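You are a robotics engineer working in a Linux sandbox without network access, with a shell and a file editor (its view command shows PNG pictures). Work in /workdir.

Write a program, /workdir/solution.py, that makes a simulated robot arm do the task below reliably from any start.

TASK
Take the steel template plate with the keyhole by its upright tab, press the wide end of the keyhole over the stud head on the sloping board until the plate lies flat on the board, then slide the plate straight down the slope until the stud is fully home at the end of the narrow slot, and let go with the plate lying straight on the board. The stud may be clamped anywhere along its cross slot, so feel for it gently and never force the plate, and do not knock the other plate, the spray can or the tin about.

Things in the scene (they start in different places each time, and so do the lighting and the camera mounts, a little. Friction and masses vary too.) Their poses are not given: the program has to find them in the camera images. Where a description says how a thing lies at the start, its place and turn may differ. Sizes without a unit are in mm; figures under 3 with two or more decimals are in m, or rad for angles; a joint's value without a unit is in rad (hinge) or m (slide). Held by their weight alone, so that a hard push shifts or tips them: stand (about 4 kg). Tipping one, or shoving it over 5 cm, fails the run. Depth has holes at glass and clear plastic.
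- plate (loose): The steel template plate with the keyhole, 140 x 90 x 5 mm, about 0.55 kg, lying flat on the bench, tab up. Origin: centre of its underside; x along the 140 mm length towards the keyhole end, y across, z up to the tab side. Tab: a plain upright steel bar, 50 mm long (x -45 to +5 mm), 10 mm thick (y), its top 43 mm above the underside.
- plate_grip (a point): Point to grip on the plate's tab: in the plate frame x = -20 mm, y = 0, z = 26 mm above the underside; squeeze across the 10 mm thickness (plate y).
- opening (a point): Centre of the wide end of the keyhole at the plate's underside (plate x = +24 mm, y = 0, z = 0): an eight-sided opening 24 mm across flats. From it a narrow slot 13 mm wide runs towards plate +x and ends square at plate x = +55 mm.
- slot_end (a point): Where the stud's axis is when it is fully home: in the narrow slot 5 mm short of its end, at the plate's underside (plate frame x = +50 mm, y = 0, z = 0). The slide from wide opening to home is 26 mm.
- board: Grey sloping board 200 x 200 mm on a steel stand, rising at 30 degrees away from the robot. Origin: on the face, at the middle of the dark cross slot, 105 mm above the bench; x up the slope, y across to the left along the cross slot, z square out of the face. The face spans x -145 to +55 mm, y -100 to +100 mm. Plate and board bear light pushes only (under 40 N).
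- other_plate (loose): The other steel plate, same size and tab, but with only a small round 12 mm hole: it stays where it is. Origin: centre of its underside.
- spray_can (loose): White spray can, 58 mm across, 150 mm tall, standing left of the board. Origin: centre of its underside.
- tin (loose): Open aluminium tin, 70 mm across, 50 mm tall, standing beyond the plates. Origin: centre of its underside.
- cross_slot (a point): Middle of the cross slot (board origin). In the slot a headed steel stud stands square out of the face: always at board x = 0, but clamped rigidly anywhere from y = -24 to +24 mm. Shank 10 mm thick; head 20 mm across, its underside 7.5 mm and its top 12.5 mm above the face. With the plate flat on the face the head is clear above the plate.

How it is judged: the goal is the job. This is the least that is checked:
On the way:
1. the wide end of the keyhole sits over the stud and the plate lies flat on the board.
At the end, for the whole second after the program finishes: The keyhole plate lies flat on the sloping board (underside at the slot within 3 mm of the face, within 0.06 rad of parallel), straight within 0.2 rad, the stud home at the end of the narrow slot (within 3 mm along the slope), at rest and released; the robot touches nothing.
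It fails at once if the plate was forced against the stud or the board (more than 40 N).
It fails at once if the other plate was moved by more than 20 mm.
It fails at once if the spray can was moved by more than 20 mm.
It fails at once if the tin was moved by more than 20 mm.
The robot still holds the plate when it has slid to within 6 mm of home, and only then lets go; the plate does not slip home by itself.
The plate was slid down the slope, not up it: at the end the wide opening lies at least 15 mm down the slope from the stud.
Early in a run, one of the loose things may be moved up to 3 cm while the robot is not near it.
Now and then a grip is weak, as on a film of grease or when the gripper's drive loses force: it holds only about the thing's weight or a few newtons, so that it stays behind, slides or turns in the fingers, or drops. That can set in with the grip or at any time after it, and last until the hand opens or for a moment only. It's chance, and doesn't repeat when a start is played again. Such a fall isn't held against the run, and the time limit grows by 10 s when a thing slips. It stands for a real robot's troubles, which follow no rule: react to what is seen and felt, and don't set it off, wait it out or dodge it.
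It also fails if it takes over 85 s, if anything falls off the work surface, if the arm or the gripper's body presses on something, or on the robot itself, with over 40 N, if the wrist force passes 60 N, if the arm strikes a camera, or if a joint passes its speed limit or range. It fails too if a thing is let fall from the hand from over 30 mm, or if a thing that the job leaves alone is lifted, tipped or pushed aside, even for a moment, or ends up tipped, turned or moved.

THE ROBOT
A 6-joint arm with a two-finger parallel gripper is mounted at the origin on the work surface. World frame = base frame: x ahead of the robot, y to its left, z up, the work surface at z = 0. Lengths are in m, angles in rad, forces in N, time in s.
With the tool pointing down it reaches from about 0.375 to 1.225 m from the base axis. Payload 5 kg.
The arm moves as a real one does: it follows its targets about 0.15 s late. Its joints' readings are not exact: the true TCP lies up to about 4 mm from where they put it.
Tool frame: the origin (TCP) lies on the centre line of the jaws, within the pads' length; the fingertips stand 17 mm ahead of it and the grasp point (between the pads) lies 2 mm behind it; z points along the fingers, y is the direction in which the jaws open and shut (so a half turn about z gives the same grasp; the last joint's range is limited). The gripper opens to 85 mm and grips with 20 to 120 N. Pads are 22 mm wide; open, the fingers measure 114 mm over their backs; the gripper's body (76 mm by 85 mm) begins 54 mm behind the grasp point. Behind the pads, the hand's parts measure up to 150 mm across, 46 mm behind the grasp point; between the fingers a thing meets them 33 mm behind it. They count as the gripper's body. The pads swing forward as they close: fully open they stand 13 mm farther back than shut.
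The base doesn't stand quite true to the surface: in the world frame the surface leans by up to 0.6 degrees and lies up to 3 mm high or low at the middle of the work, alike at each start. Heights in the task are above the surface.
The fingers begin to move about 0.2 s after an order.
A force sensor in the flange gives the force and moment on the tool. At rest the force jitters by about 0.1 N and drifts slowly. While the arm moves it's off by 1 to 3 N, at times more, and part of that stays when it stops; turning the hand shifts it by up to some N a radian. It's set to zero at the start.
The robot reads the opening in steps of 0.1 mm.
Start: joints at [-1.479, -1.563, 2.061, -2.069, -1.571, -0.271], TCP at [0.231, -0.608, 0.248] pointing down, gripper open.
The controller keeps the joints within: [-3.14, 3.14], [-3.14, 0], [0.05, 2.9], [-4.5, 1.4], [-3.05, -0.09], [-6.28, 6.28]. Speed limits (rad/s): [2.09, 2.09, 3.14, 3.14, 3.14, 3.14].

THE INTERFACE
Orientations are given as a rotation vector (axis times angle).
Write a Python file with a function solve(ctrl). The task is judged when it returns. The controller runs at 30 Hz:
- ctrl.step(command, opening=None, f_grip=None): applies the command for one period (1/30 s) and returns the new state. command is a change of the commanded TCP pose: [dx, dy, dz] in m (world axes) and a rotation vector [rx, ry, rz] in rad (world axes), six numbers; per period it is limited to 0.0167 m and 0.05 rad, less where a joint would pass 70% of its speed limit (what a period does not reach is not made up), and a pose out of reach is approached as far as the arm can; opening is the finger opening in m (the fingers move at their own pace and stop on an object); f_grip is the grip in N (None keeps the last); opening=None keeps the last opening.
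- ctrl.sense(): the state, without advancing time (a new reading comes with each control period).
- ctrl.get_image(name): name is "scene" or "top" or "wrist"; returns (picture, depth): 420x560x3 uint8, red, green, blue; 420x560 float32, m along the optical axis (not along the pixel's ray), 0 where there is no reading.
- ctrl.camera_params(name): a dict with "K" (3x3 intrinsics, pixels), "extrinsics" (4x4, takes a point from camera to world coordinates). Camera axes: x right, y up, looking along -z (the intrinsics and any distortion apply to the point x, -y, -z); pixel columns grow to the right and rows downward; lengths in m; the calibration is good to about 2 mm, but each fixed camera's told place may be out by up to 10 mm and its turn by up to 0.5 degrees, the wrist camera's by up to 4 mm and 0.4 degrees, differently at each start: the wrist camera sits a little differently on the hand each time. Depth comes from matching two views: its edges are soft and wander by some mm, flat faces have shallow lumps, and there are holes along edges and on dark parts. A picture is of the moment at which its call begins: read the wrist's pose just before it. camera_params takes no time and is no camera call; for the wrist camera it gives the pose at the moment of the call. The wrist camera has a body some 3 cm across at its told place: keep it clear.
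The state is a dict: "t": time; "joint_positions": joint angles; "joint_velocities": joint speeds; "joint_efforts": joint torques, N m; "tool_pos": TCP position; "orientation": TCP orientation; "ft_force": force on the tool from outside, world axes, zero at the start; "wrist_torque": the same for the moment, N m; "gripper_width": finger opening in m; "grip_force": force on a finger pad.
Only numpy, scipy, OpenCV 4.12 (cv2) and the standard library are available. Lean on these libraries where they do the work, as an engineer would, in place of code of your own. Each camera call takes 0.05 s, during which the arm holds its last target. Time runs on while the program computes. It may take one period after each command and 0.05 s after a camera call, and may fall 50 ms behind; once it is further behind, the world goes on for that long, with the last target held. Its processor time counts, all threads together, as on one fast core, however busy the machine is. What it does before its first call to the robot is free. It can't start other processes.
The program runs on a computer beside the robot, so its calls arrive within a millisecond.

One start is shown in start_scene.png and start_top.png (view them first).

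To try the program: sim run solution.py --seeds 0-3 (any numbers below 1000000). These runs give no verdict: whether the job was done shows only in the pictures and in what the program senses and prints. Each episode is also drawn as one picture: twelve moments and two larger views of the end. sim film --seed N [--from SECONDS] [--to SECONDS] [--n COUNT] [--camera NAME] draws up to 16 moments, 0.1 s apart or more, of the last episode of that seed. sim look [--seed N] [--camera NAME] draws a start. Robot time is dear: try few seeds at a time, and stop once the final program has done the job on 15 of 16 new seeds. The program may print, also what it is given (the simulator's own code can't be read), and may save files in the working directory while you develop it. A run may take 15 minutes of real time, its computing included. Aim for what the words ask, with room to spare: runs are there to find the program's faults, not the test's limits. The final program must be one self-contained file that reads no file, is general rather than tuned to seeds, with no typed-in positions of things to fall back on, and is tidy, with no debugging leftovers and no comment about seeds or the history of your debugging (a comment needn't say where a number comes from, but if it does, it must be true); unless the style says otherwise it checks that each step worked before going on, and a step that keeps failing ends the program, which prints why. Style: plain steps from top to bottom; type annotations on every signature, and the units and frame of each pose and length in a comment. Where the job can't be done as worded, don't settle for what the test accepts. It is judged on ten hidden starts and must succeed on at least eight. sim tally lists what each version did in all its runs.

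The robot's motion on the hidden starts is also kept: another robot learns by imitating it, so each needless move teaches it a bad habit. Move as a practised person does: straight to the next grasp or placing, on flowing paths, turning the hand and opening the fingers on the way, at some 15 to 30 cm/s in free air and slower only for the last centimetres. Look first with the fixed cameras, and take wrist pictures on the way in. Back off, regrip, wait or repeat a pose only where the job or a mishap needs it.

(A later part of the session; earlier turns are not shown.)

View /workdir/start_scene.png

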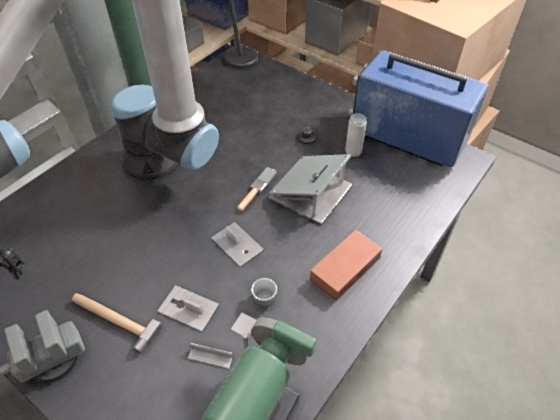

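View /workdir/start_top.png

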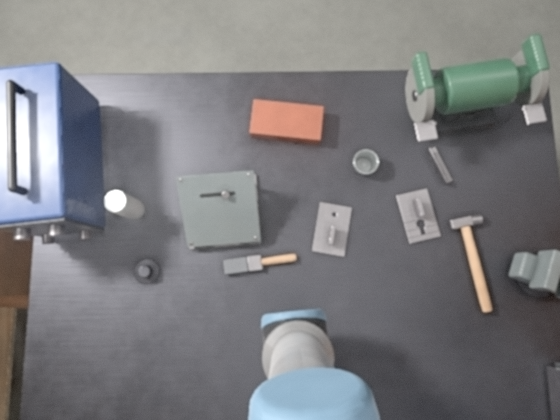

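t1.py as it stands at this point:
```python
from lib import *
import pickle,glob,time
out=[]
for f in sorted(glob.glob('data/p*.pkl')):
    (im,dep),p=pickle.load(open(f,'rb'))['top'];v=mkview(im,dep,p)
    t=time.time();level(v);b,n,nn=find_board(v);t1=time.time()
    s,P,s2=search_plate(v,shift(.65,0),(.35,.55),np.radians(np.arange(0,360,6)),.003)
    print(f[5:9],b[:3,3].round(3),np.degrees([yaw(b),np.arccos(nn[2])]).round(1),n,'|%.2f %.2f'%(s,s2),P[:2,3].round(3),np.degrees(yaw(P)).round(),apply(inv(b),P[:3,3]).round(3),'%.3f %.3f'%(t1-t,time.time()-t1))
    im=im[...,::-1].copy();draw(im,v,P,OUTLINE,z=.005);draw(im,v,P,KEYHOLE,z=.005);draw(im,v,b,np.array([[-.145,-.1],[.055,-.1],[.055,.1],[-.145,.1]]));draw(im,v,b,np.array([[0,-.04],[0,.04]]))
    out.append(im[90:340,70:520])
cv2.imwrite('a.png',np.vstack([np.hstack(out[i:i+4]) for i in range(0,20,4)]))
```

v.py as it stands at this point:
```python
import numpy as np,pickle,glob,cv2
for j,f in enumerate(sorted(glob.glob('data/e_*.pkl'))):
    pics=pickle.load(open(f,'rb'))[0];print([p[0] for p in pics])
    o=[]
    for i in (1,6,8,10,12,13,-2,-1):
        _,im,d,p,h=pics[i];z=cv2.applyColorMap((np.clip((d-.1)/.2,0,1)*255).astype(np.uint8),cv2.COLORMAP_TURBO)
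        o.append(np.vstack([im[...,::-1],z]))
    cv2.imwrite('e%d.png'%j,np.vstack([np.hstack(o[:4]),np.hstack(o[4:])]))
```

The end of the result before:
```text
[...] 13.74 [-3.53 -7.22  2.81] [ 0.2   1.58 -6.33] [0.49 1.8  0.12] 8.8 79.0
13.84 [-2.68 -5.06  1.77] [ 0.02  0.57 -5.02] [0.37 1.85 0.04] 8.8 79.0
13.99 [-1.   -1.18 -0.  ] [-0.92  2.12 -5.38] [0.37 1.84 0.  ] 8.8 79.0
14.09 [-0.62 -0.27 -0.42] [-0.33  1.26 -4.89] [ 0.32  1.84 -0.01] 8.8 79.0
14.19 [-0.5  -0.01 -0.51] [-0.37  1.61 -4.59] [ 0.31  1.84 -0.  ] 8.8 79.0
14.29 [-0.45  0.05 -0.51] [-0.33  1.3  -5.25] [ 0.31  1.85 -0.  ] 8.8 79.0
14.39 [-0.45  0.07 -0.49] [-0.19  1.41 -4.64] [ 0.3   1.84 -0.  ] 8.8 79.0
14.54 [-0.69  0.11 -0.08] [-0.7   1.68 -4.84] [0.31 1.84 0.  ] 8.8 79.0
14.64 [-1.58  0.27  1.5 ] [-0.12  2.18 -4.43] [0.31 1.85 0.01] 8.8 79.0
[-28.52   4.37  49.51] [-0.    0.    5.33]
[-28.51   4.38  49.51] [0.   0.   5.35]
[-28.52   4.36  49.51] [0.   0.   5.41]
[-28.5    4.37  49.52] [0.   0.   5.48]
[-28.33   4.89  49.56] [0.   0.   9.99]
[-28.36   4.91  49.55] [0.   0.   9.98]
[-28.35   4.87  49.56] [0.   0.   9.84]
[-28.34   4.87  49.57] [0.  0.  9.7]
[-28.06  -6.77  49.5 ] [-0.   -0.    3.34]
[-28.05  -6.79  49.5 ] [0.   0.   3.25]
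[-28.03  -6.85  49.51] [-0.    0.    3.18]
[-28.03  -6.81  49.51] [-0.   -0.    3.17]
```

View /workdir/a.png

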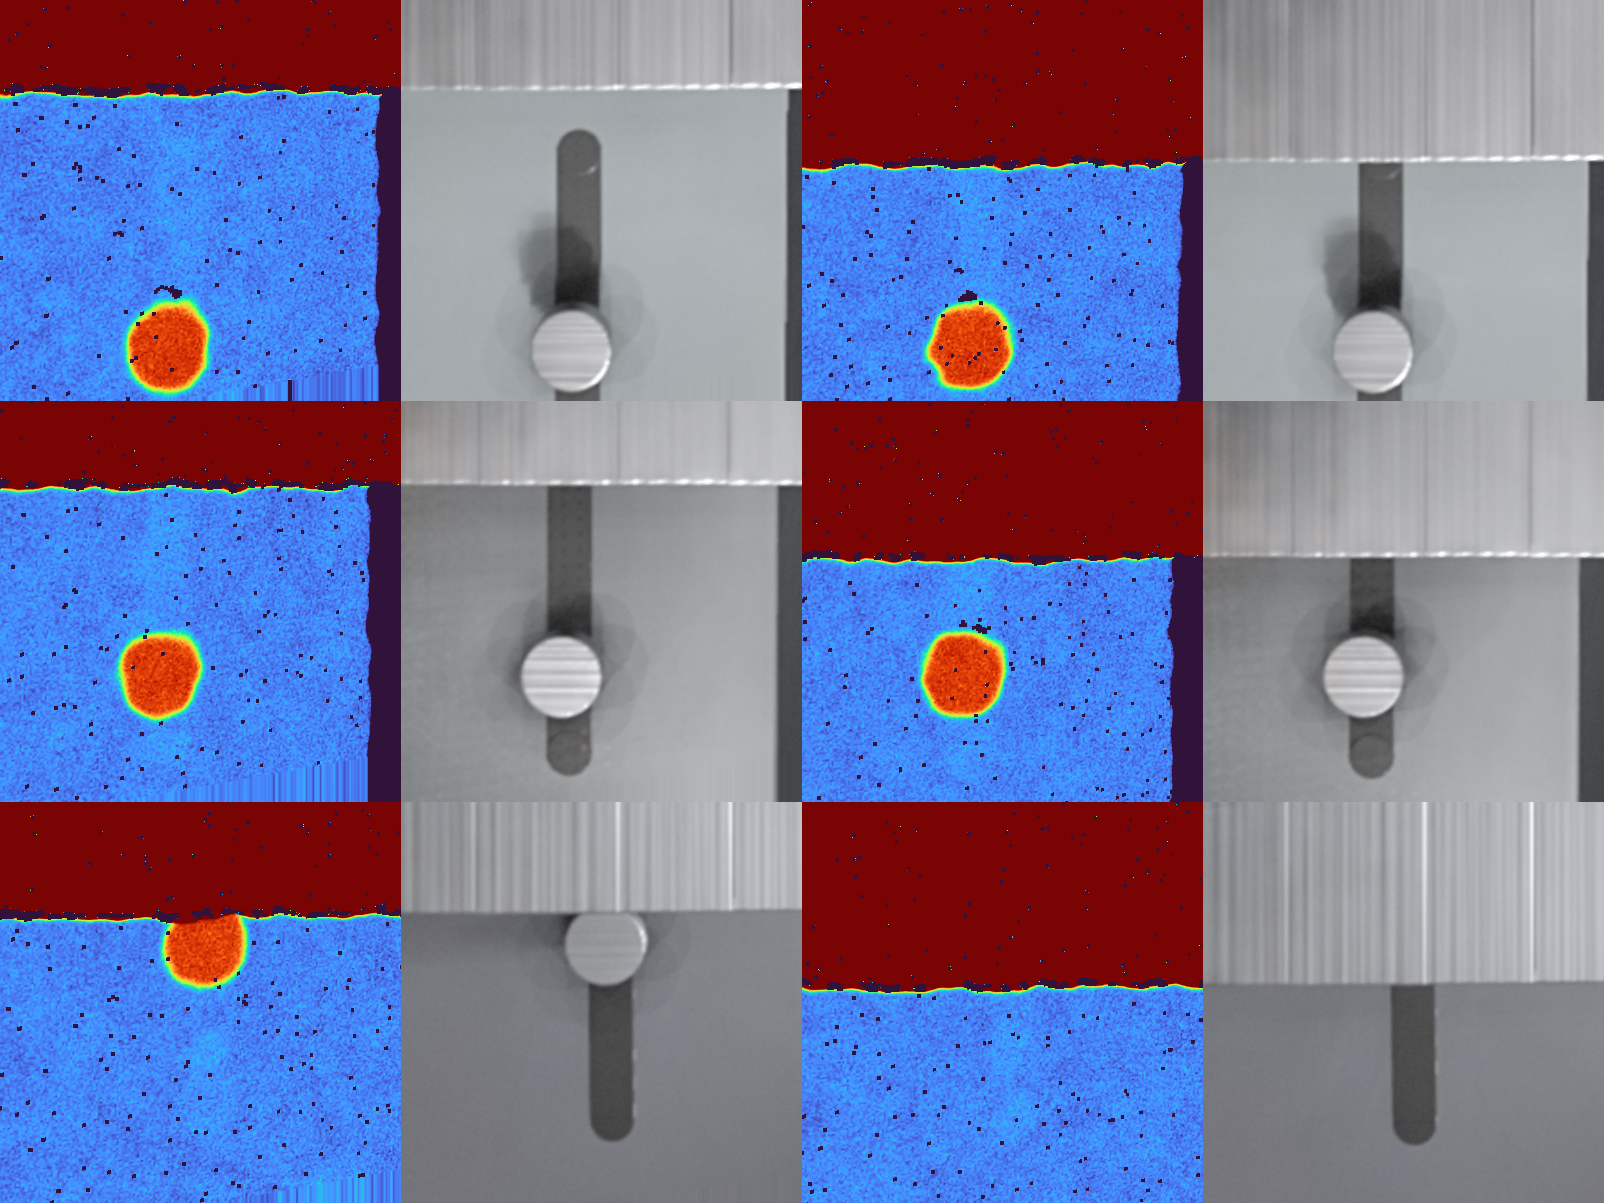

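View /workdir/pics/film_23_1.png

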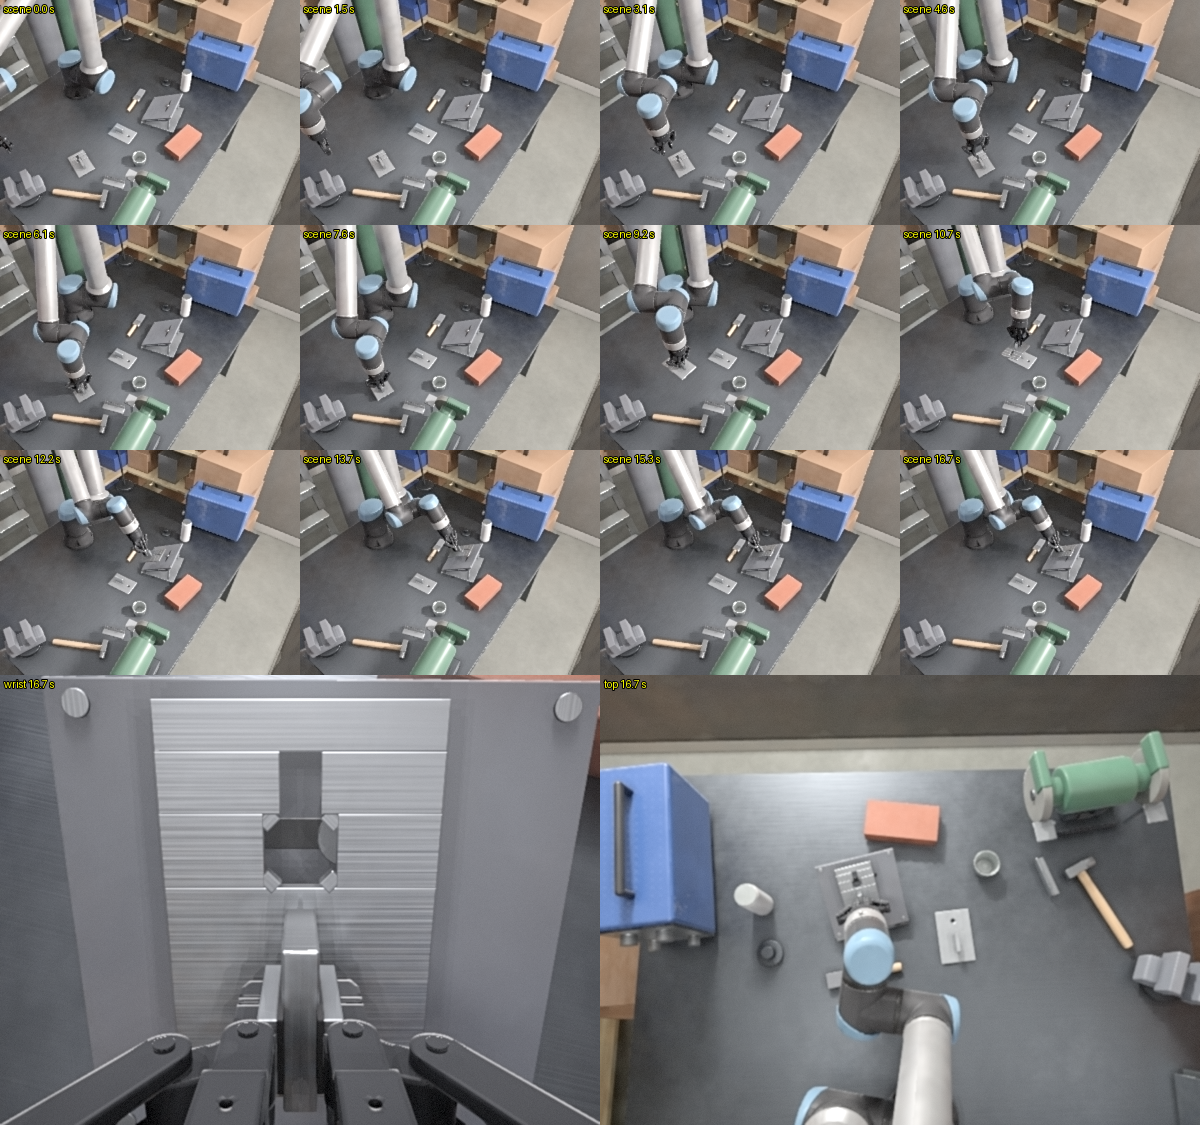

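```bash
cd /workdir; cat > solution.py <<'E'
"""Hang the keyhole plate on the stud of the sloping board.

Lengths are in m, angles in rad, forces in N and times in s. A Pose is a 4x4 matrix that
takes points from the frame it describes to the world, unless a comment names another frame.

Frames:
  plate  centre of the underside; x towards the keyhole, z towards the tab.
  stud   on the board's face at the stud's axis; x up the slope, z out of the face.
  hand   the tool frame turned half round its x: origin at the TCP, x towards the wrist
         camera, z away from the fingertips. The plate is held with its axes along the
         hand's, so the wrist camera looks down on the keyhole.
"""

from dataclasses import dataclass
from typing import Any, Callable, Iterator

import cv2
import numpy as np
from numpy.linalg import inv, norm
from numpy.typing import ArrayLike
from scipy.optimize import least_squares
from scipy.signal.windows import tukey
from scipy.spatial.transform import Rotation

Array = np.ndarray
Pose = np.ndarray

cv2.setNumThreads(1)

# The plate (m, plate frame).
THICKNESS = 0.005
HALF_LENGTH, HALF_WIDTH = 0.070, 0.045
OPENING_X, HOME_X = 0.024, 0.050
TCP_ON_TAB = (-0.020, 0.0, 0.028)  # leaves the fingertips 6 mm above the plate
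OUTLINE = np.array([[-1, -1], [1, -1], [1, 1], [-1, 1]]) * [HALF_LENGTH, HALF_WIDTH]
KEYHOLE = np.array([[12, -5], [12, 5], [19, 12], [29, 12], [34.5, 6.5], [55, 6.5],
                    [55, -6.5], [34.5, -6.5], [29, -12], [19, -12]]) / 1000

# The board and the stud.
SLOPE = np.radians(30)
SLOT_HEIGHT = 0.105  # m above the bench
HEAD_RADIUS, HEAD_TOP = 0.010, 0.0125  # m, stud frame

# The motion.
PERIOD = 1 / 30  # s
SPEED, TURN_SPEED = 0.27, 1.3  # m/s and rad/s in free air
RAMP = 0.5  # s to get up to speed
OPEN_WIDTH = 0.040  # m between the pads
GRIP_FORCE = 80.0  # N
TOUCH_FORCE = 5.0  # N that count as a touch
BUMP_FORCE = 18.0  # N that stop any motion
ATTEMPTS = 5


class Mishap(Exception):
    """A step went wrong in a way that a fresh grip on the plate may mend."""


class Failure(Exception):
    """The job cannot go on."""


# ---------------------------------------------------------------- geometry


def pose(position: ArrayLike = (0, 0, 0), rotvec: ArrayLike = (0, 0, 0)) -> Pose:
    """Pose from a position (m) and a rotation vector (rad)."""
    result = np.eye(4)
    result[:3, :3] = Rotation.from_rotvec(np.array(rotvec, float)).as_matrix()
    result[:3, 3] = position
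    return result


def shift(x: float = 0.0, y: float = 0.0, z: float = 0.0) -> Pose:
    """Pure translation (m)."""
    return pose((x, y, z))


def apply(frame: Pose, points: ArrayLike) -> Array:
    """Points (m) given in the frame, expressed in the frame's parent."""
    return np.asarray(points) @ frame[:3, :3].T + frame[:3, 3]


def rotvec_of(frame: Pose) -> Array:
    """Rotation vector (rad) of a pose."""
    return Rotation.from_matrix(frame[:3, :3]).as_rotvec()


def differs(a: Pose, b: Pose, distance: float, angle: float) -> bool:
    """Whether two poses in one frame are over a distance (m) or an angle (rad) apart."""
    between = inv(a) @ b
    return bool(norm(between[:3, 3]) > distance or norm(rotvec_of(between)) > angle)


def grid(half_x: float, half_y: float, step: float) -> Array:
    """Rows and columns of xy points (m) about the origin; x grows along a row."""
    nx, ny = round(half_x / step), round(half_y / step)
    return np.dstack(np.meshgrid(np.arange(-nx, nx + 1), np.arange(-ny, ny + 1))) * step


def fit_plane(points: Array, frame: Pose, bands: tuple[float, ...]) -> Pose:
    """The frame, raised and tilted so that its xy plane fits the world points (m).

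    Each pass keeps the points within the next band (m) of the plane so far.
    """
    local = apply(inv(frame), points)
    terms = np.c_[local[:, :2], np.ones(len(local))]
    plane = np.array([0.0, 0.0, np.median(local[:, 2])])
    for band in bands:
        keep = np.abs(local[:, 2] - terms @ plane) < band
        plane = np.linalg.lstsq(terms[keep], local[keep, 2], rcond=None)[0]
    slope = np.array([plane[1], -plane[0], 0.0])
    return frame @ pose((0, 0, plane[2]), slope / np.sinc(np.arctan(norm(slope)) / np.pi)
                        / np.hypot(1, norm(slope)))


def facing_uphill(face: Pose) -> Pose:
    """The frame on a sloping face, turned about its z so that x points up the slope."""
    return face @ pose(rotvec=(0, 0, np.arctan2(face[2, 1], face[2, 0])))


# ---------------------------------------------------------------- pictures


@dataclass
class View:
    """One picture and where it was taken from."""

    shade: Array  # logarithm of the brightness
    depth: Array  # m along the optical axis, NaN where there is no reading
    intrinsics: Array  # pixels
    camera: Pose

    def cloud(self, stride: int) -> Array:
        """World points (m) of every stride-th pixel, NaN where there is no reading."""
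        depth = self.depth[::stride, ::stride]
        row, col = np.indices(depth.shape) * stride
        (fx, _, cx), (_, fy, cy), _ = self.intrinsics
        rays = np.dstack([(col - cx) / fx, (cy - row) / fy, -np.ones(depth.shape)])
        return apply(self.camera, rays * depth[..., None])

    def sample(self, plane: Pose, xy: Array) -> tuple[Array, Array]:
        """What is seen towards rows and columns of points xy (m) of the plane's frame.

        Returns the shade, and the height (m) of the surface seen above the plane.
        """
        to_camera = np.diag([1, -1, -1]) @ (inv(self.camera) @ plane)[:3]
        to_pixel = self.intrinsics @ to_camera
        rays = xy @ to_pixel[:, :2].T + to_pixel[:, 3]
        pixels = (rays[..., :2] / rays[..., 2:]).astype(np.float32)
        shade = cv2.remap(self.shade, pixels, None, cv2.INTER_LINEAR,
                          borderMode=cv2.BORDER_REPLICATE)
        depth = cv2.remap(self.depth, pixels, None, cv2.INTER_NEAREST, borderValue=np.nan)
        camera_height = (inv(plane) @ self.camera)[2, 3]
        return shade, (camera_height * (1 - depth / rays[..., 2])).astype(np.float32)


def take_view(ctrl: Any, name: str) -> View:
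    """Take a picture with the named camera."""
    params = ctrl.camera_params(name)
    picture, depth = ctrl.get_image(name)
    shade = np.log(cv2.cvtColor(picture, cv2.COLOR_RGB2GRAY).astype(np.float32) + 10)
    depth = cv2.medianBlur(depth, 3)
    depth[depth == 0] = np.nan
    return View(shade, depth, params["K"], params["extrinsics"])


def take_top_view(ctrl: Any) -> View:
    """A top picture whose camera pose is corrected so that the bench lies at z = 0."""
    view = take_view(ctrl, "top")
    points = view.cloud(6).reshape(-1, 3)
    points = points[np.abs(points[:, 2]) < 0.04]
    middle = shift(*np.median(points[:, :2], axis=0))
    view.camera = middle @ inv(fit_plane(points, middle, (0.015, 0.008, 0.005))) @ view.camera
    return view


# ---------------------------------------------------------------- finding the plate

CELL = 0.003  # m, side of a cell of the plate's templates
TEMPLATE_CELLS = 31  # from a template's middle to its border
HEADINGS = np.radians(np.arange(0, 360, 6))


def contrast_template(polygon: Array, heading: float) -> Array:
    """Template that averages just inside a polygon (m, plate frame) less just outside it."""
    turned = polygon @ pose(rotvec=(0, 0, heading))[:2, :2].T
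    mask = np.zeros((2 * TEMPLATE_CELLS + 1,) * 2, np.uint8)
    cv2.fillPoly(mask, [np.round((turned / CELL + TEMPLATE_CELLS) * 16).astype(np.int32)],
                 1, shift=4)
    disc = cv2.getStructuringElement(cv2.MORPH_ELLIPSE, (7, 7))
    outside = cv2.dilate(mask, disc) - mask
    inside = mask - cv2.erode(mask, disc)
    return (inside / inside.sum() - outside / outside.sum()).astype(np.float32)


TEMPLATES = [(contrast_template(OUTLINE, h), -contrast_template(KEYHOLE, h)) for h in HEADINGS]


def template_grid(reach_x: float, reach_y: float) -> Array:
    """Points (m) to sample when the plate's centre may be this far (m) from the origin."""
    return grid(reach_x + TEMPLATE_CELLS * CELL, reach_y + TEMPLATE_CELLS * CELL, CELL)


def match_plate(image: Array, allowed: Array | float = 1.0) -> tuple[float, Pose]:
    """Best match of the plate, bright with a dark keyhole, in a sampled template grid.

    Returns the weaker of the outline's and the keyhole's contrast, and the pose in the
    grid's frame. `allowed` is zero at the places where the plate's centre cannot be.
    """
    scores = allowed * np.array([
        np.minimum(cv2.matchTemplate(image, outline, cv2.TM_CCORR),
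                   cv2.matchTemplate(image, keyhole, cv2.TM_CCORR))
        for outline, keyhole in TEMPLATES])
    turn, row, col = np.unravel_index(np.argmax(scores), scores.shape)
    position = ((col - scores.shape[2] // 2) * CELL, (row - scores.shape[1] // 2) * CELL, 0)
    return float(scores.max()), pose(position, (0, 0, HEADINGS[turn]))


def find_plate_on_bench(view: View) -> Pose | None:
    """Rough pose of the keyhole plate in a top picture, anywhere within the arm's reach."""
    area = shift(0.65, 0.0, THICKNESS)
    shade, height = view.sample(area, template_grid(0.35, 0.60))
    low_share = cv2.blur((np.abs(height) < 0.015).astype(np.float32), (25, 25))
    centres = slice(TEMPLATE_CELLS, -TEMPLATE_CELLS)
    score, found = match_plate(shade, low_share[centres, centres] > 0.6)
    return area @ found @ shift(z=-THICKNESS) if score > 0.15 else None


def silhouette(height: Array) -> Array:
    """+1 on or above the plate's top, -1 where the view goes past it, 0 where unknown."""
    return np.nan_to_num(np.clip(1 + height / (THICKNESS / 2), -1, 1))


def edge_points() -> tuple[Array, Array]:
    """Points (m) on the plate's straight edges and their outward normals, plate frame."""
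    edges = [((-0.065, -HALF_WIDTH), (0.065, -HALF_WIDTH), (0, -1)),
             ((-0.065, HALF_WIDTH), (0.065, HALF_WIDTH), (0, 1)),
             ((HALF_LENGTH, -0.040), (HALF_LENGTH, 0.040), (1, 0)),
             ((-HALF_LENGTH, -0.040), (-HALF_LENGTH, 0.040), (-1, 0)),
             ((0.055, -0.004), (0.055, 0.004), (-1, 0))]
    counts = (40, 40, 30, 30, 8)
    points = [np.linspace(start, end, n) for (start, end, _), n in zip(edges, counts)]
    return np.vstack(points), np.repeat([edge[2] for edge in edges], counts, axis=0)


EDGE_POINTS, EDGE_NORMALS = edge_points()


def align_edges(top: Pose, offsets: Array, used: Array, scale: float) -> Pose:
    """Move the top face in its plane by the outward offsets (m) seen at the used edge points.

    Offsets that disagree by much more than the scale (m) count little.
    """
    (x, y), (nx, ny) = EDGE_POINTS[used].T, EDGE_NORMALS[used].T
    terms = np.c_[nx, ny, x * ny - y * nx]
    start = np.linalg.lstsq(terms, offsets[used], rcond=None)[0]
    dx, dy, turn = least_squares(lambda p: (terms @ p - offsets[used]) / scale, start,
                                 jac=lambda p: terms / scale, loss="cauchy", max_nfev=10).x
    return top @ pose((dx, dy, 0), (0, 0, turn))


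def track_plate(view: View, guess: Pose) -> Pose | None:
    """Exact pose of the plate in a wrist picture; None unless it is within some mm of the guess."""
    # The plane of the top face.
    top = guess @ shift(z=THICKNESS)
    xy = grid(HALF_LENGTH - 0.008, HALF_WIDTH - 0.008, 0.002)
    height = view.sample(top, xy)[1]
    near = np.abs(height) < 0.008
    if near.mean() < 0.3:
        return None
    eye = (inv(top) @ view.camera)[:3, 3]
    on_plane = np.c_[xy[near], np.zeros(near.sum())]
    seen = on_plane + (eye - on_plane) * height[near, None] / eye[2]
    top = fit_plane(apply(top, seen), top, (0.006, 0.003, 0.0015, 0.001))

    # The outline in depth, which does not depend on the light.
    for window in (0.008, 0.004):
        across = np.linspace(-window, window, 33)
        height = view.sample(top, EDGE_POINTS[:, None] + EDGE_NORMALS[:, None] * across[:, None])[1]
        used = (np.abs(height[:, 0]) < 0.0015) & (height[:, -1] < -0.003)
        if used.sum() < 45 or not EDGE_NORMALS[used].any(axis=0).all():
            return None
        top = align_edges(top, silhouette(height).mean(axis=1) * window, used, 0.001)

    # The outline in the picture, which is sharper.
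    across = np.linspace(-0.0016, 0.0016, 33)
    shade = view.sample(top, EDGE_POINTS[:, None] + EDGE_NORMALS[:, None] * across[:, None])[0]
    steps = np.abs(shade[:, 6:] - shade[:, :-6])
    top = align_edges(top, across[3:-3][steps.argmax(axis=1)], used, 0.0003)
    return top @ shift(z=-THICKNESS)


def flat_patches(view: View) -> Iterator[Pose]:
    """Frames on the flat, upward faces of about the plate's size in a wrist picture."""
    stride = 4
    cloud = view.cloud(stride)
    inverse = cv2.blur(1 / view.depth, (stride, stride))[::stride, ::stride]
    bend = np.abs(cv2.Laplacian(inverse, cv2.CV_32F, ksize=3)) / 4 / inverse ** 2  # m
    flat = (bend < 0.0003 + 0.006 / inverse ** 2).astype(np.uint8)
    count, labels = cv2.connectedComponents(cv2.erode(flat, np.ones((2, 2))), connectivity=4)
    pixel_area = (stride / view.intrinsics[0, 0] / np.nan_to_num(inverse, nan=np.inf)) ** 2
    share = np.bincount(labels.ravel(), pixel_area.ravel(), count) / (4 * HALF_LENGTH * HALF_WIDTH)
    for label in np.argsort(-share):
        if label and 0.15 < share[label] < 1.1:
            points = cloud[labels == label]
            yield fit_plane(points, pose(points.mean(axis=0)), (1.0, 0.002))


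def find_plate(view: View, guess: Pose) -> Pose | None:
    """Exact pose of the keyhole plate, however it lies tab up in a wrist picture.

    The faces nearest to the guessed pose are tried first.
    """
    for patch in sorted(flat_patches(view), key=lambda p: norm(p[:3, 3] - guess[:3, 3])):
        score, found = match_plate(silhouette(view.sample(patch, template_grid(0.05, 0.05))[1]))
        if score > 0.55:
            plate = track_plate(view, patch @ found @ shift(z=-THICKNESS))
            if plate is not None:
                return plate
    return None


# ---------------------------------------------------------------- finding the stud


def find_stud_roughly(view: View) -> Pose:
    """Stud frame from a top picture, good to a centimetre or two."""
    # The board is the largest face that rises at the right slope away from the robot.
    cloud = view.cloud(2)
    known = np.isfinite(cloud[..., 2])
    weight = np.maximum(cv2.GaussianBlur(known * 1.0, (0, 0), 1.5), 1e-6)
    smooth = cv2.GaussianBlur(np.nan_to_num(cloud), (0, 0), 1.5) / weight[..., None]
    normals = np.cross(np.gradient(smooth, axis=0), np.gradient(smooth, axis=1))
    tilt = np.arctan2(norm(normals[..., :2], axis=2), normals[..., 2])
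    sloping = (known & (np.abs(tilt - SLOPE) < 0.2) & (normals[..., 0] < 0)
               & (smooth[..., 2] > 0.035) & (smooth[..., 2] < 0.135))
    sloping = cv2.morphologyEx(sloping.astype(np.uint8), cv2.MORPH_OPEN, np.ones((5, 5)))
    count, labels, stats, _ = cv2.connectedComponentsWithStats(sloping)
    if count < 2:
        raise Failure("the top camera does not see the sloping board")
    points = cloud[labels == 1 + np.argmax(stats[1:, cv2.CC_STAT_AREA])]
    face = facing_uphill(fit_plane(points, pose(points.mean(axis=0)), (1.0, 0.008, 0.004)))
    slot = face @ shift(x=(SLOT_HEIGHT - face[2, 3]) / face[2, 0])

    # The stud is the highest spot near the cross slot.
    xy = grid(0.021, 0.042, CELL)
    height = np.nan_to_num(view.sample(slot @ shift(z=HEAD_TOP), xy)[1], nan=-HEAD_TOP)
    height = cv2.GaussianBlur(height, (0, 0), 2.0)
    return slot @ shift(*xy.reshape(-1, 2)[np.argmax(height)])


def centre_on_head(view: View, stud: Pose, plate: Pose) -> Pose | None:
    """The stud frame, moved by up to 3 mm to where the head's rim shows in a wrist picture.

    Only the part of the rim that the plate does not hide is used; None if that is too little.
    """
    angles = np.linspace(0, 2 * np.pi, 48, endpoint=False)
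    radial = np.c_[np.cos(angles), np.sin(angles)]
    centres = grid(0.003, 0.003, 0.0002).reshape(-1, 1, 2)
    head = stud @ shift(z=HEAD_TOP)
    inside = view.sample(head, centres + radial * (HEAD_RADIUS - 0.0004))[0]
    outside = view.sample(head, centres + radial * (HEAD_RADIUS + 0.0004))[0]
    visible = in_sight(view.camera, plate, head, centres + radial * (HEAD_RADIUS + 0.0006))
    best = np.argmax((np.sqrt(np.abs(inside - outside)) * visible).sum(axis=1))
    return stud @ shift(*centres[best, 0]) if visible[best].mean() > 0.3 else None


def in_sight(camera: Pose, plate: Pose, plane: Pose, xy: Array) -> Array:
    """Which of the points xy (m, in the plane's frame) the plate does not hide from the camera."""
    eye = (inv(plate) @ camera)[:3, 3]
    points = apply(inv(plate) @ plane, np.concatenate([xy, np.zeros_like(xy[..., :1])], axis=-1))
    clear = np.ones(xy.shape[:-1], bool)
    for level in (0.0, THICKNESS):
        crossing = eye + (points - eye) * (level - eye[2]) / (points[..., 2:] - eye[2])
        x, y = crossing[..., 0], np.abs(crossing[..., 1])
        dx = np.abs(x - OPENING_X)
        opening = (dx < 0.012) & (y < 0.012) & (dx + y < 0.017)
        slot = (x > OPENING_X) & (x < 0.055) & (y < 0.0065)
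        beside = (np.abs(x) > HALF_LENGTH) | (y > HALF_WIDTH)
        clear &= opening | slot | beside | (points[..., 2] > level)
    return clear


def find_stud(view: View, guess: Pose, plate: Pose) -> Pose | None:
    """Exact stud frame from a wrist picture that shows the whole head beside the plate."""
    cloud = view.cloud(4).reshape(-1, 3)
    x, y, z = apply(inv(guess), cloud).T
    on_face = (np.abs(z) < 0.025) & (x > -0.120) & (x < 0.040) & (np.abs(y) < 0.065)
    if on_face.sum() < 400:
        return None
    face = facing_uphill(fit_plane(cloud[on_face], guess, (0.010, 0.003, 0.0015)))
    xy = grid(0.045, 0.045, 0.001)
    raised = np.abs(view.sample(face @ shift(z=HEAD_TOP), xy)[1]) < 0.004
    count, labels = cv2.connectedComponents(raised.astype(np.uint8))
    for label in range(1, count):
        spot = xy[labels == label]
        if 0.8 < len(spot) * 0.001 ** 2 / (np.pi * HEAD_RADIUS ** 2) < 1.3:
            return centre_on_head(view, face @ shift(*spot.mean(axis=0)), plate)
    return None
E
cat > t3.py <<'E'
from solution import *
import solution as S,pickle,glob,time
np.set_printoptions(precision=2,suppress=True,linewidth=200)
class C:
    def __init__(s,im,d,p):s.a=(im,d);s.p=p
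    def camera_params(s,n):return s.p
    def get_image(s,n):return s.a
def f6(T): return None if T is None else np.r_[T[:3,3]*1000,np.degrees(rotvec_of(T))]
if __name__=='__main__':
  om=S.match_plate
  def mp(im,allowed=1.):
    r=om(im,allowed);print('   score %.2f'%r[0],end='')
    if not np.isscalar(allowed):
        a=allowed.astype(np.uint8);cv2.circle(a,(int(r[1][0,3]/CELL+a.shape[1]//2),int(r[1][1,3]/CELL+a.shape[0]//2)),25,0,-1);q=om(im,a);print(' 2nd %.2f'%q[0],f6(q[1])[[0,1,5]],end='')
    return r
  S.match_plate=mp
  for f in sorted(glob.glob('data/p*.pkl')):
    (im,d),p=pickle.load(open(f,'rb'))['top'];v=take_top_view(C(im,d,p));print(f6(find_plate_on_bench(v)),f6(find_stud_roughly(v)))
  for f in sorted(glob.glob('data/e_*.pkl')):
    pics,log,b,P=pickle.load(open(f,'rb'))
    st=find_stud_roughly(take_top_view(C(*pics[0][1:4])));ex=None
    for tag,im,d,p,h in pics[1:]:
        t=time.time();v=take_view(C(im,d,p),'w');g=h@inv(pose(TCP_ON_TAB));pl=find_plate(v,g);t1=time.time()
        print(tag,f6(pl if pl is None or tag in('pre','down') else inv(h)@pl),'%.0fms'%((t1-t)*1000),end=' ')
        if tag in('side','in'):
            s=find_stud(v,st,pl);print(None if s is None else f6(inv(st)@s),'%.0fms'%((time.time()-t1)*1000),end='')
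        print()
E
OMP_NUM_THREADS=1 python3 t3.py
```

```text
   score 0.36 2nd 0.20 [-195. -477.   24.][578. -78.   0.   0.   0. -30.] [530.34 232.68 103.52  -2.96 -29.37 -11.26]
   score 0.40 2nd 0.22 [-183. -405.   18.][ 560. -288.    0.    0.    0.  138.] [533.09 148.82 103.48   1.94 -30.38   7.15]
   score 0.33 2nd 0.23 [-315. -510.   18.][422. -93.   0.   0.   0. -60.] [602.34 196.38 105.    -2.17 -29.35  -8.27]
   score 0.40 2nd 0.23 [-180. -387.    6.][ 596. -261.    0.    0.    0.   -6.] [519.82 305.9  103.51  -2.02 -29.8   -7.56]
   score 0.38 2nd 0.20 [-213. -489.   18.][461. -54.   0.   0.   0. -48.] [550.24 152.13 105.    -1.46 -29.69  -5.52]
   score 0.48 2nd 0.25 [-345. -468.   24.][ 398. -189.    0.    0.    0.   96.] [581.31 251.94 106.51   2.76 -30.21  10.18]
   score 0.41 2nd 0.17 [-210. -495.   18.][ 497. -174.    0.    0.    0.  102.] [555.67 269.08 106.52  -2.23 -30.45  -8.16]
   score 0.39 2nd 0.21 [-189. -480.   18.][ 383. -333.    0.    0.    0.  132.] [576.68 267.25 106.49  -0.65 -29.88  -2.42]
   score 0.41 2nd 0.22 [-339. -462. -162.][ 503. -279.    0.    0.    0.   18.] [496.4  240.52 103.5   -0.62 -30.09  -2.3 ]
   score 0.38 2nd 0.21 [-189. -450.   24.][ 449. -291.    0.    0.    0.   42.] [616.59 210.23 105.    -2.36 -29.6   -8.9 ]
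   score 0.39 2nd 0.20 [-318. -366.   36.][ 560. -378.    0.   -0.   -0. -132.] [590.25 321.14 103.54  -2.25 -28.98  -8.7 ]
   score 0.36 2nd 0.27 [-315. -495. -150.][ 494.  -63.   -0.   -0.   -0. -150.] [621.75 238.97 106.49   0.73 -29.82   2.73]
   score 0.33 2nd 0.23 [ -48. -495. -156.][ 407. -366.    0.    0.    0.  162.] [600.15 146.57 105.     3.8  -30.65  13.78]
   score 0.42 2nd 0.25 [-165. -459.   24.][ 518. -255.    0.   -0.   -0. -144.] [508.8  103.39 107.98  -2.43 -29.67  -9.15]
   score 0.42 2nd 0.27 [-315. -366.   36.][590. -39.   0.   0.   0. 174.] [606.25 126.6  106.49  -1.17 -29.66  -4.42]
   score 0.35 2nd 0.23 [-225. -504.   18.][ 533. -309.    0.    0.    0.   18.] [545.45  98.3  105.    -1.18 -30.3   -4.35]
   score 0.40 2nd 0.24 [-159. -465.   18.][ 461. -294.    0.    0.    0.  -60.] [585.96 287.94 108.05  -0.44 -30.51  -1.6 ]
   score 0.35 2nd 0.23 [-339. -465. -162.][ 452. -183.    0.    0.    0.   18.] [542.06 253.68  94.37  -2.74 -30.32 -10.1 ]
   score 0.42 2nd 0.25 [-225. -453.   24.][467. -60.  -0.   0.   0. 156.] [477.91 166.78 106.51  -2.76 -30.24 -10.19]
   score 0.42 2nd 0.22 [-222. -444.   36.][ 473. -105.    0.    0.    0.  -30.] [616.43 186.05 105.     2.18 -29.87   8.17]
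   score 1.23pre [ 512.25 -252.72    0.29    0.36    0.59 -146.53] 54ms 
   score 1.22down [ 512.2  -252.79    0.27    0.31    0.57 -146.61] 53ms 
   score 1.21down [ 512.18 -252.82    0.16    0.39    0.53 -146.57] 54ms 
   score 1.12down [ 512.21 -252.73    0.03    0.28    0.59 -146.54] 54ms 
down None 1ms 
grip None 1ms 
lift None 1ms 
   score 0.15lift None 50ms 
   score 0.11lift None 50ms 
   score 0.13side None 50ms 
Traceback (most recent call last):
ValueError: not enough values to unpack (expected 2, got 0)

During handling of the above exception, another exception occurred:

Traceback (most recent call last):
  File "/workdir/t3.py", line 26, in <module>
    s=find_stud(v,st,pl);print(None if s is None else f6(inv(st)@s),'%.0fms'%((time.time()-t1)*1000),end='')
  File "/workdir/solution.py", line 399, in find_stud
    return centre_on_head(view, face @ shift(*spot.mean(axis=0)), plate)
  File "/workdir/solution.py", line 364, in centre_on_head
    visible = in_sight(view.camera, plate, head, centres + radial * (HEAD_RADIUS + 0.0006))
  File "/workdir/solution.py", line 371, in in_sight
    eye = (inv(plate) @ camera)[:3, 3]
           ~~~^^^^^^^
numpy.linalg.LinAlgError: 0-dimensional array given. Array must be at least two-dimensional
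```

```bash
cd /workdir; cat > t4.py <<'E'
from t3 import *
pics,log,b,P=pickle.load(open(sorted(glob.glob('data/e_*.pkl'))[0],'rb'))
p0=pickle.load(open(sorted(glob.glob('data/p*.pkl'))[0],'rb'))['wrist']
o=[]
for im,d,p in [(*p0[0],p0[1])]+[pics[i][1:4] for i in (1,6,13)]:
    view=take_view(C(im,d,p),'w');stride=4
    inverse = cv2.blur(1 / view.depth, (stride, stride))[::stride, ::stride]
    print(np.isnan(inverse).mean(),np.isnan(view.depth).mean())
    w=1/view.depth; inv2=cv2.resize(w,None,fx=.25,fy=.25,interpolation=cv2.INTER_AREA)
    bend = np.abs(cv2.Laplacian(inv2, cv2.CV_32F, ksize=3)) / 4 / inv2 ** 2
    print(np.nanmedian(bend),np.nanmedian(view.depth))
    o.append(cv2.resize(cv2.applyColorMap((np.clip(np.nan_to_num(bend,nan=1)/.002,0,1)*255).astype(np.uint8),cv2.COLORMAP_TURBO),None,fx=4,fy=4,interpolation=0))
(im,d),p=pickle.load(open(sorted(glob.glob('data/p*.pkl'))[17],'rb'))['top'];v=take_top_view(C(im,d,p));s=find_stud_roughly(v)
sh,h=v.sample(s,grid(.1395,.105,.0005));sh=sh[:420,:559];h=h[:420,:559]
o.append(cv2.resize(cv2.applyColorMap((np.clip(np.nan_to_num(h,nan=-1)/.02+.3,0,1)*255).astype(np.uint8),cv2.COLORMAP_TURBO),(560,420)))
o.append(cv2.resize(cv2.cvtColor((np.exp(sh)-10).astype(np.uint8),8),(560,420)))
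cv2.imwrite('a.png',np.vstack([np.hstack(o[:3]),np.hstack(o[3:])]))
E
python3 t4.py
```

View /workdir/a.png

```text
0.9796598639455782 0.025233843537414966
0.0004101103 0.38024187
0.4073469387755102 0.017308673469387754
0.0003192413 0.2519703
0.9459183673469388 0.013826530612244897
0.0002702806 0.1524912
0.9418367346938775 0.026785714285714284
0.00030540704 0.2148598
```

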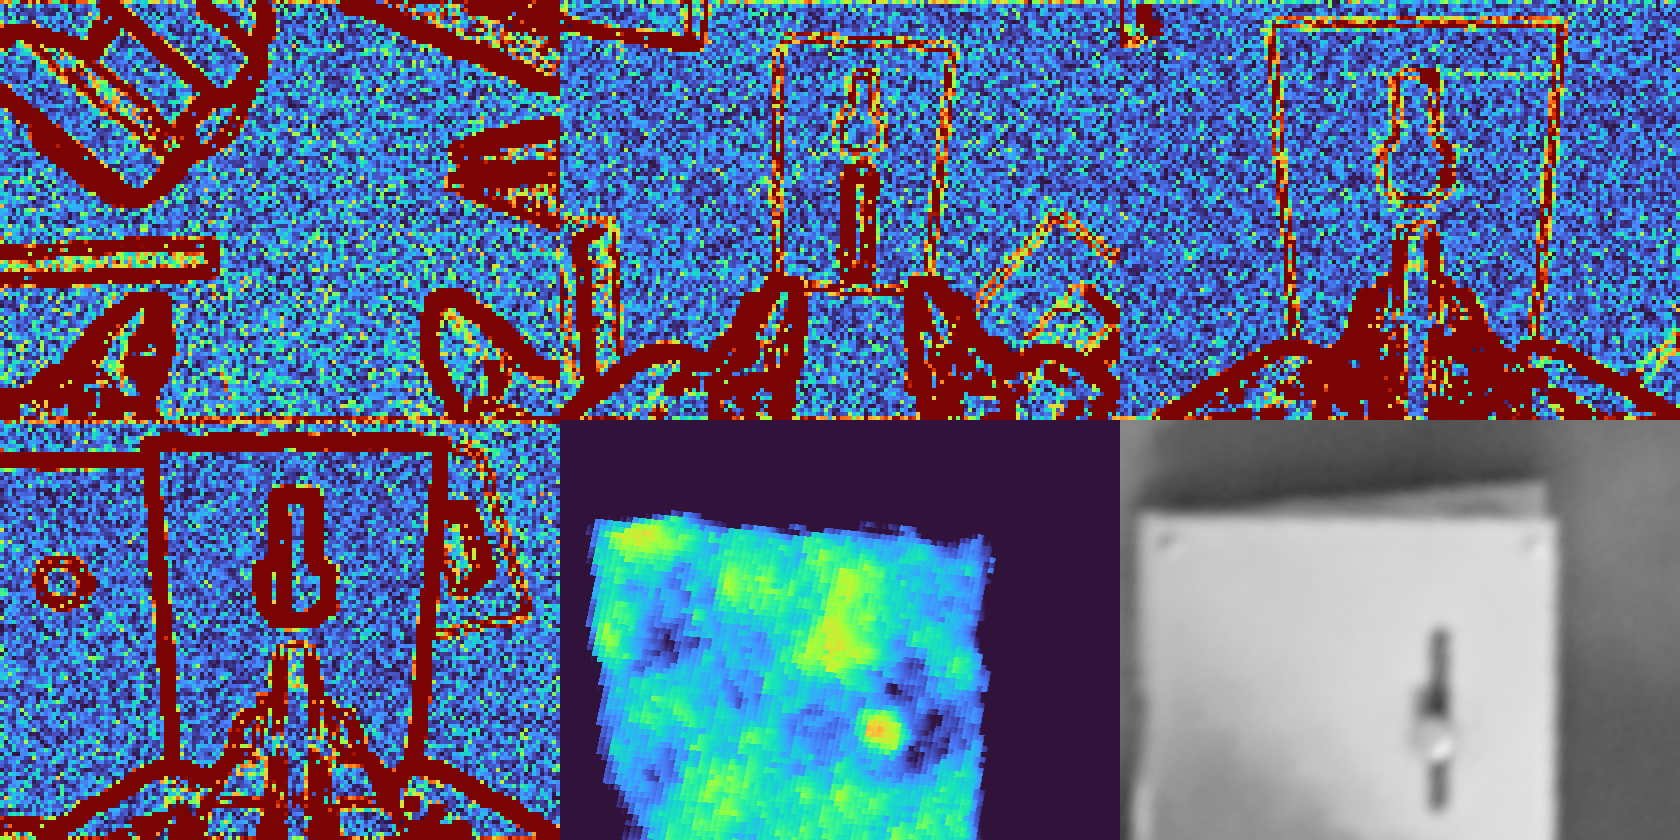

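```bash
cd /workdir; python3 - <<'E'
s=open('solution.py').read()
a=s.index("    stride = 4\n");b=s.index("    share = np.bincount")
s=s[:a]+'''    stride = 4
    cloud = view.cloud(stride)
    depth = view.depth[::stride, ::stride]
    nearness = cv2.GaussianBlur(1 / view.depth, (5, 5), 2.0)[::stride, ::stride]  # linear on planes
    bend = (cv2.GaussianBlur(nearness, (3, 3), 0.8) - cv2.GaussianBlur(nearness, (7, 7), 2.5))
    flat = (np.abs(bend) * depth ** 2 < 0.00025).astype(np.uint8)
    count, labels = cv2.connectedComponents(cv2.erode(flat, np.ones((2, 2))), connectivity=4)
    pixel_area = (np.nan_to_num(depth) * stride / view.intrinsics[0, 0]) ** 2
'''+s[b:]
s=s.replace("depth = cv2.medianBlur(depth, 3)","depth = cv2.medianBlur(depth, 5)")
s=s.replace('''    xy = grid(0.021, 0.042, CELL)
    height = np.nan_to_num(view.sample(slot @ shift(z=HEAD_TOP), xy)[1], nan=-HEAD_TOP)
    height = cv2.GaussianBlur(height, (0, 0), 2.0)
    return slot @ shift(*xy.reshape(-1, 2)[np.argmax(height)])
''','''    xy = grid(0.036, 0.060, CELL)
    height = np.nan_to_num(view.sample(slot @ shift(z=HEAD_TOP), xy)[1], nan=-HEAD_TOP)
    bump = cv2.GaussianBlur(height, (0, 0), 1.5) - cv2.GaussianBlur(height, (0, 0), 3.5)
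    by_slot = (np.abs(xy) < (0.020, 0.040)).all(axis=2)
    return slot @ shift(*xy[by_slot][np.argmax(bump[by_slot])])
''').replace("# The stud is the highest spot near","# The stud is the sharpest bump near")
s=s.replace('''    score, found = match_plate(shade, low''','''    bench = cv2.morphologyEx(cv2.GaussianBlur(shade, (0, 0), 2.0), cv2.MORPH_OPEN, np.ones((45, 45)))
    score, found = match_plate(np.clip(shade - bench, 0.0, 0.5), low''')
open('solution.py','w').write(s)
E
OMP_NUM_THREADS=1 python3 t3.py
```

```text
   score 0.30 2nd 0.15 [-195. -477.   24.][578. -78.   0.   0.   0. -30.] [532.91 231.92 105.    -2.95 -29.37 -11.23]
   score 0.29 2nd 0.14 [-276. -501.   24.][ 560. -288.    0.    0.    0.  138.] [535.47 149.97 105.     2.02 -30.42   7.43]
   score 0.30 2nd 0.14 [-216. -423. -162.][422. -93.   0.   0.   0. -60.] [599.93 196.6  103.53  -2.12 -29.27  -8.12]
   score 0.18 2nd 0.13 [-183. -387.    6.][ 593. -264.    0.    0.    0.   -6.] [519.58 303.7  103.51  -2.04 -29.83  -7.63]
   score 0.29 2nd 0.14 [-213. -486.   18.][461. -54.   0.   0.   0. -48.] [550.15 151.79 105.    -1.46 -29.73  -5.5 ]
   score 0.31 2nd 0.15 [-213. -465. -156.][ 398. -189.    0.    0.    0.   96.] [581.1  252.58 106.51   2.84 -30.24  10.46]
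   score 0.29 2nd 0.13 [-168. -102.  -78.][ 494. -177.    0.    0.    0.   96.] [555.85 269.35 106.52  -2.27 -30.37  -8.33]
   score 0.31 2nd 0.15 [-189. -480.   18.][ 383. -333.    0.    0.    0.  132.] [576.83 267.17 106.49  -0.65 -29.82  -2.43]
   score 0.28 2nd 0.13 [-339. -462. -162.][ 503. -279.    0.    0.    0.   18.] [496.2  237.18 103.5   -0.6  -30.07  -2.23]
   score 0.31 2nd 0.14 [-189. -450.   24.][ 449. -291.    0.    0.    0.   42.] [613.67 208.55 103.52  -2.35 -29.57  -8.9 ]
   score 0.31 2nd 0.12 [-288.   99.   78.][ 560. -378.    0.   -0.   -0. -132.] [590.13 320.71 103.54  -2.27 -28.98  -8.78]
   score 0.31 2nd 0.16 [-183. -489.   30.][ 494.  -63.   -0.   -0.   -0. -150.] [621.73 236.57 106.5    0.7  -29.93   2.61]
   score 0.28 2nd 0.15 [ -48. -495. -156.][ 410. -366.    0.    0.    0.  162.] [602.89 146.82 106.53   3.78 -30.61  13.75]
   score 0.30 2nd 0.16 [-168. -459. -156.][ 518. -255.    0.   -0.   -0. -144.] [505.76 101.59 106.49  -2.42 -29.71  -9.12]
   score 0.30 2nd 0.16 [-315. -363.   36.][590. -39.   0.   0.   0. 174.] [603.82 128.39 105.    -1.17 -29.66  -4.42]
   score 0.26 2nd 0.15 [-222. -501.   18.][ 533. -303.    0.    0.    0.    6.] [545.76  98.74 105.    -1.2  -30.23  -4.42]
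   score 0.27 2nd 0.16 [-162. -465.   18.][ 461. -294.    0.    0.    0.  -60.] [583.27 288.11 106.53  -0.44 -30.58  -1.61]
   score 0.28 2nd 0.14 [-210. -495.   12.][ 449. -180.    0.    0.    0.   12.] [573.38 295.85 108.04  -2.75 -30.33 -10.11]
   score 0.29 2nd 0.16 [-339. -507. -156.][464. -60.  -0.   0.   0. 156.] [475.39 167.37 105.    -2.81 -30.29 -10.35]
   score 0.28 2nd 0.14 [-222. -447. -150.][ 470. -105.    0.    0.    0.  -30.] [615.96 188.88 105.     2.21 -29.79   8.31]
   score 1.23pre [ 512.23 -252.71    0.29    0.36    0.6  -146.51] 65ms 
   score 1.20down [ 512.21 -252.79    0.27    0.3     0.59 -146.61] 63ms 
   score 1.22down [ 512.17 -252.84    0.17    0.39    0.53 -146.56] 63ms 
   score 1.14down [ 512.21 -252.75    0.03    0.3     0.6  -146.54] 63ms 
   score 1.17down [ 512.39 -252.85    0.09    0.36    0.56 -146.53] 64ms 
   score 1.13grip [ 20.25  -1.12 -28.35  -0.33   0.4   -0.01] 63ms 
   score 1.10lift [ 20.16  -1.04 -28.41  -0.27   0.47  -0.03] 63ms 
   score 1.11lift [ 20.21  -1.07 -28.38  -0.26   0.45  -0.  ] 63ms 
   score 1.12lift [ 20.21  -1.05 -28.39  -0.27   0.46  -0.07] 61ms 
   score 1.11side [ 20.23  -1.   -28.39  -0.2    0.53   0.1 ] 60ms [-10.84  27.01   5.74   0.29  -0.45   0.51] 7ms
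   score 1.11in [ 20.17  -0.96 -28.39  -0.21   0.51   0.14] 57ms [-10.83  27.22   5.76   0.31  -0.45   0.53] 7ms
   score 1.13in [ 20.18  -1.01 -28.4   -0.19   0.53   0.19] 57ms [-10.68  27.39   5.77   0.31  -0.45   0.53] 7ms
   score 1.11in [ 20.17  -0.93 -28.39  -0.2    0.51   0.14] 64ms [-10.81  27.68   5.83   0.29  -0.44   0.5 ] 8ms
   score 1.14in [ 20.22  -0.99 -28.39  -0.23   0.52   0.12] 64ms [-11.02  27.78   5.9    0.29  -0.43   0.51] 7ms
   score 1.11in [ 20.2   -1.02 -28.4   -0.2    0.54   0.09] 60ms None 2ms
   score 1.15in [ 20.22  -0.94 -28.4   -0.22   0.5    0.13] 62ms None 2ms
   score 1.10hover [ 20.25  -0.97 -28.4   -0.21   0.49   0.09] 62ms 
   score 1.11hover2 [ 20.16  -0.94 -28.37  -0.23   0.53   0.02] 62ms 
   score 1.29pre [582.04 -62.18   3.3    0.7   -0.17 -32.61] 61ms 
   score 1.30down [582.   -62.17   3.26   0.69  -0.18 -32.66] 61ms 
   score 1.19down [581.91 -62.2    3.13   0.69  -0.18 -32.67] 60ms 
   score 1.23down [581.75 -62.31   3.07   0.72  -0.18 -32.65] 59ms 
   score 1.18down [581.57 -62.43   3.01   0.68  -0.17 -32.58] 59ms 
   score 1.15grip [ 20.37  -1.23 -28.14   0.65   0.03   0.  ] 61ms 
   score 1.12lift [ 20.35  -1.34 -28.15   0.46   0.05  -0.02] 61ms 
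   score 1.13lift [ 20.23  -1.28 -28.13   0.47   0.07  -0.05] 61ms 
   score 1.14lift [ 20.26  -1.24 -28.13   0.45   0.05  -0.06] 58ms 
   score 1.12side [ 20.27  -1.31 -28.16   0.45   0.09  -0.11] 56ms [-11.02   0.96  10.57   0.83  -0.65   1.46] 6ms
   score 1.13in [ 20.27  -1.33 -28.16   0.44   0.1   -0.09] 56ms [-10.92   1.04  10.58   0.88  -0.66   1.54] 6ms
   score 1.11in [ 20.28  -1.34 -28.16   0.44   0.12  -0.08] 55ms [-10.97   1.09  10.55   0.86  -0.68   1.5 ] 6ms
   score 1.11in [ 20.26  -1.35 -28.16   0.42   0.1   -0.08] 55ms [-10.8    0.86  10.43   0.83  -0.66   1.45] 6ms
   score 1.14in [ 20.28  -1.32 -28.16   0.45   0.12  -0.11] 56ms [-10.98   1.04  10.29   0.84  -0.64   1.47] 6ms
   score 1.13in [ 20.26  -1.3  -28.16   0.46   0.11  -0.02] 55ms None 2ms
   score 1.11in [ 20.28  -1.38 -28.16   0.45   0.09   0.03] 57ms None 2ms
   score 1.14hover [ 20.27  -1.33 -28.16   0.43   0.11  -0.01] 57ms 
   score 1.13hover2 [ 20.27  -1.36 -28.14   0.43   0.12   0.02] 56ms 
   score 1.18pre [ 415.11 -382.09    0.49   -0.36   -0.31  161.68] 55ms 
   score 1.19down [ 415.08 -382.05    0.49   -0.46   -0.24  161.7 ] 55ms 
   score 1.18down [ 414.95 -382.07    0.35   -0.37   -0.35  161.68] 56ms 
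   score 1.20down [ 414.95 -382.06    0.28   -0.39   -0.41  161.69] 56ms 
   score 0.11   score 1.21down [ 414.88 -382.04    0.21   -0.37   -0.42  161.7 ] 107ms 
   score 1.14grip [ 20.5    2.22 -28.38  -0.27   0.24  -0.04] 57ms 
   score 1.15lift [ 20.46   2.34 -28.43  -0.05   0.33  -0.07] 57ms 
   score 1.10lift [ 20.28   2.28 -28.41  -0.05   0.32  -0.08] 56ms 
   score 1.15lift [ 20.24   2.32 -28.41  -0.07   0.31  -0.1 ] 55ms 
   score 1.06side [ 20.63   2.6  -28.41  -0.     0.41  -0.48] 56ms [-0.83 -8.89  2.79 -0.25  0.51 -0.43] 6ms
   score 1.08in [ 20.63   2.37 -28.43  -0.01   0.37  -0.16] 57ms [-0.82 -8.87  2.76 -0.24  0.51 -0.41] 7ms
   score 1.09in [ 20.69   2.61 -28.42  -0.01   0.37  -0.37] 56ms [-0.92 -8.74  2.68 -0.24  0.52 -0.4 ] 6ms
   score 1.06in [ 20.66   2.29 -28.43  -0.03   0.4   -0.05] 57ms None 2ms
   score 1.04in [ 20.71   2.58 -28.43  -0.01   0.4   -0.36] 56ms None 2ms
   score 1.05in [ 20.75   2.7  -28.42  -0.02   0.35  -0.15] 58ms [-0.43 -8.43  2.68 -0.3   0.6  -0.51] 6ms
   score 1.07in [ 20.74   1.98 -28.44  -0.01   0.39   0.  ] 56ms None 1ms
   score 1.06hover [ 20.76   1.96 -28.41   0.01   0.4   -0.  ] 56ms 
   score 1.07hover2 [ 20.71   2.02 -28.42  -0.02   0.37  -0.08] 56ms
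```

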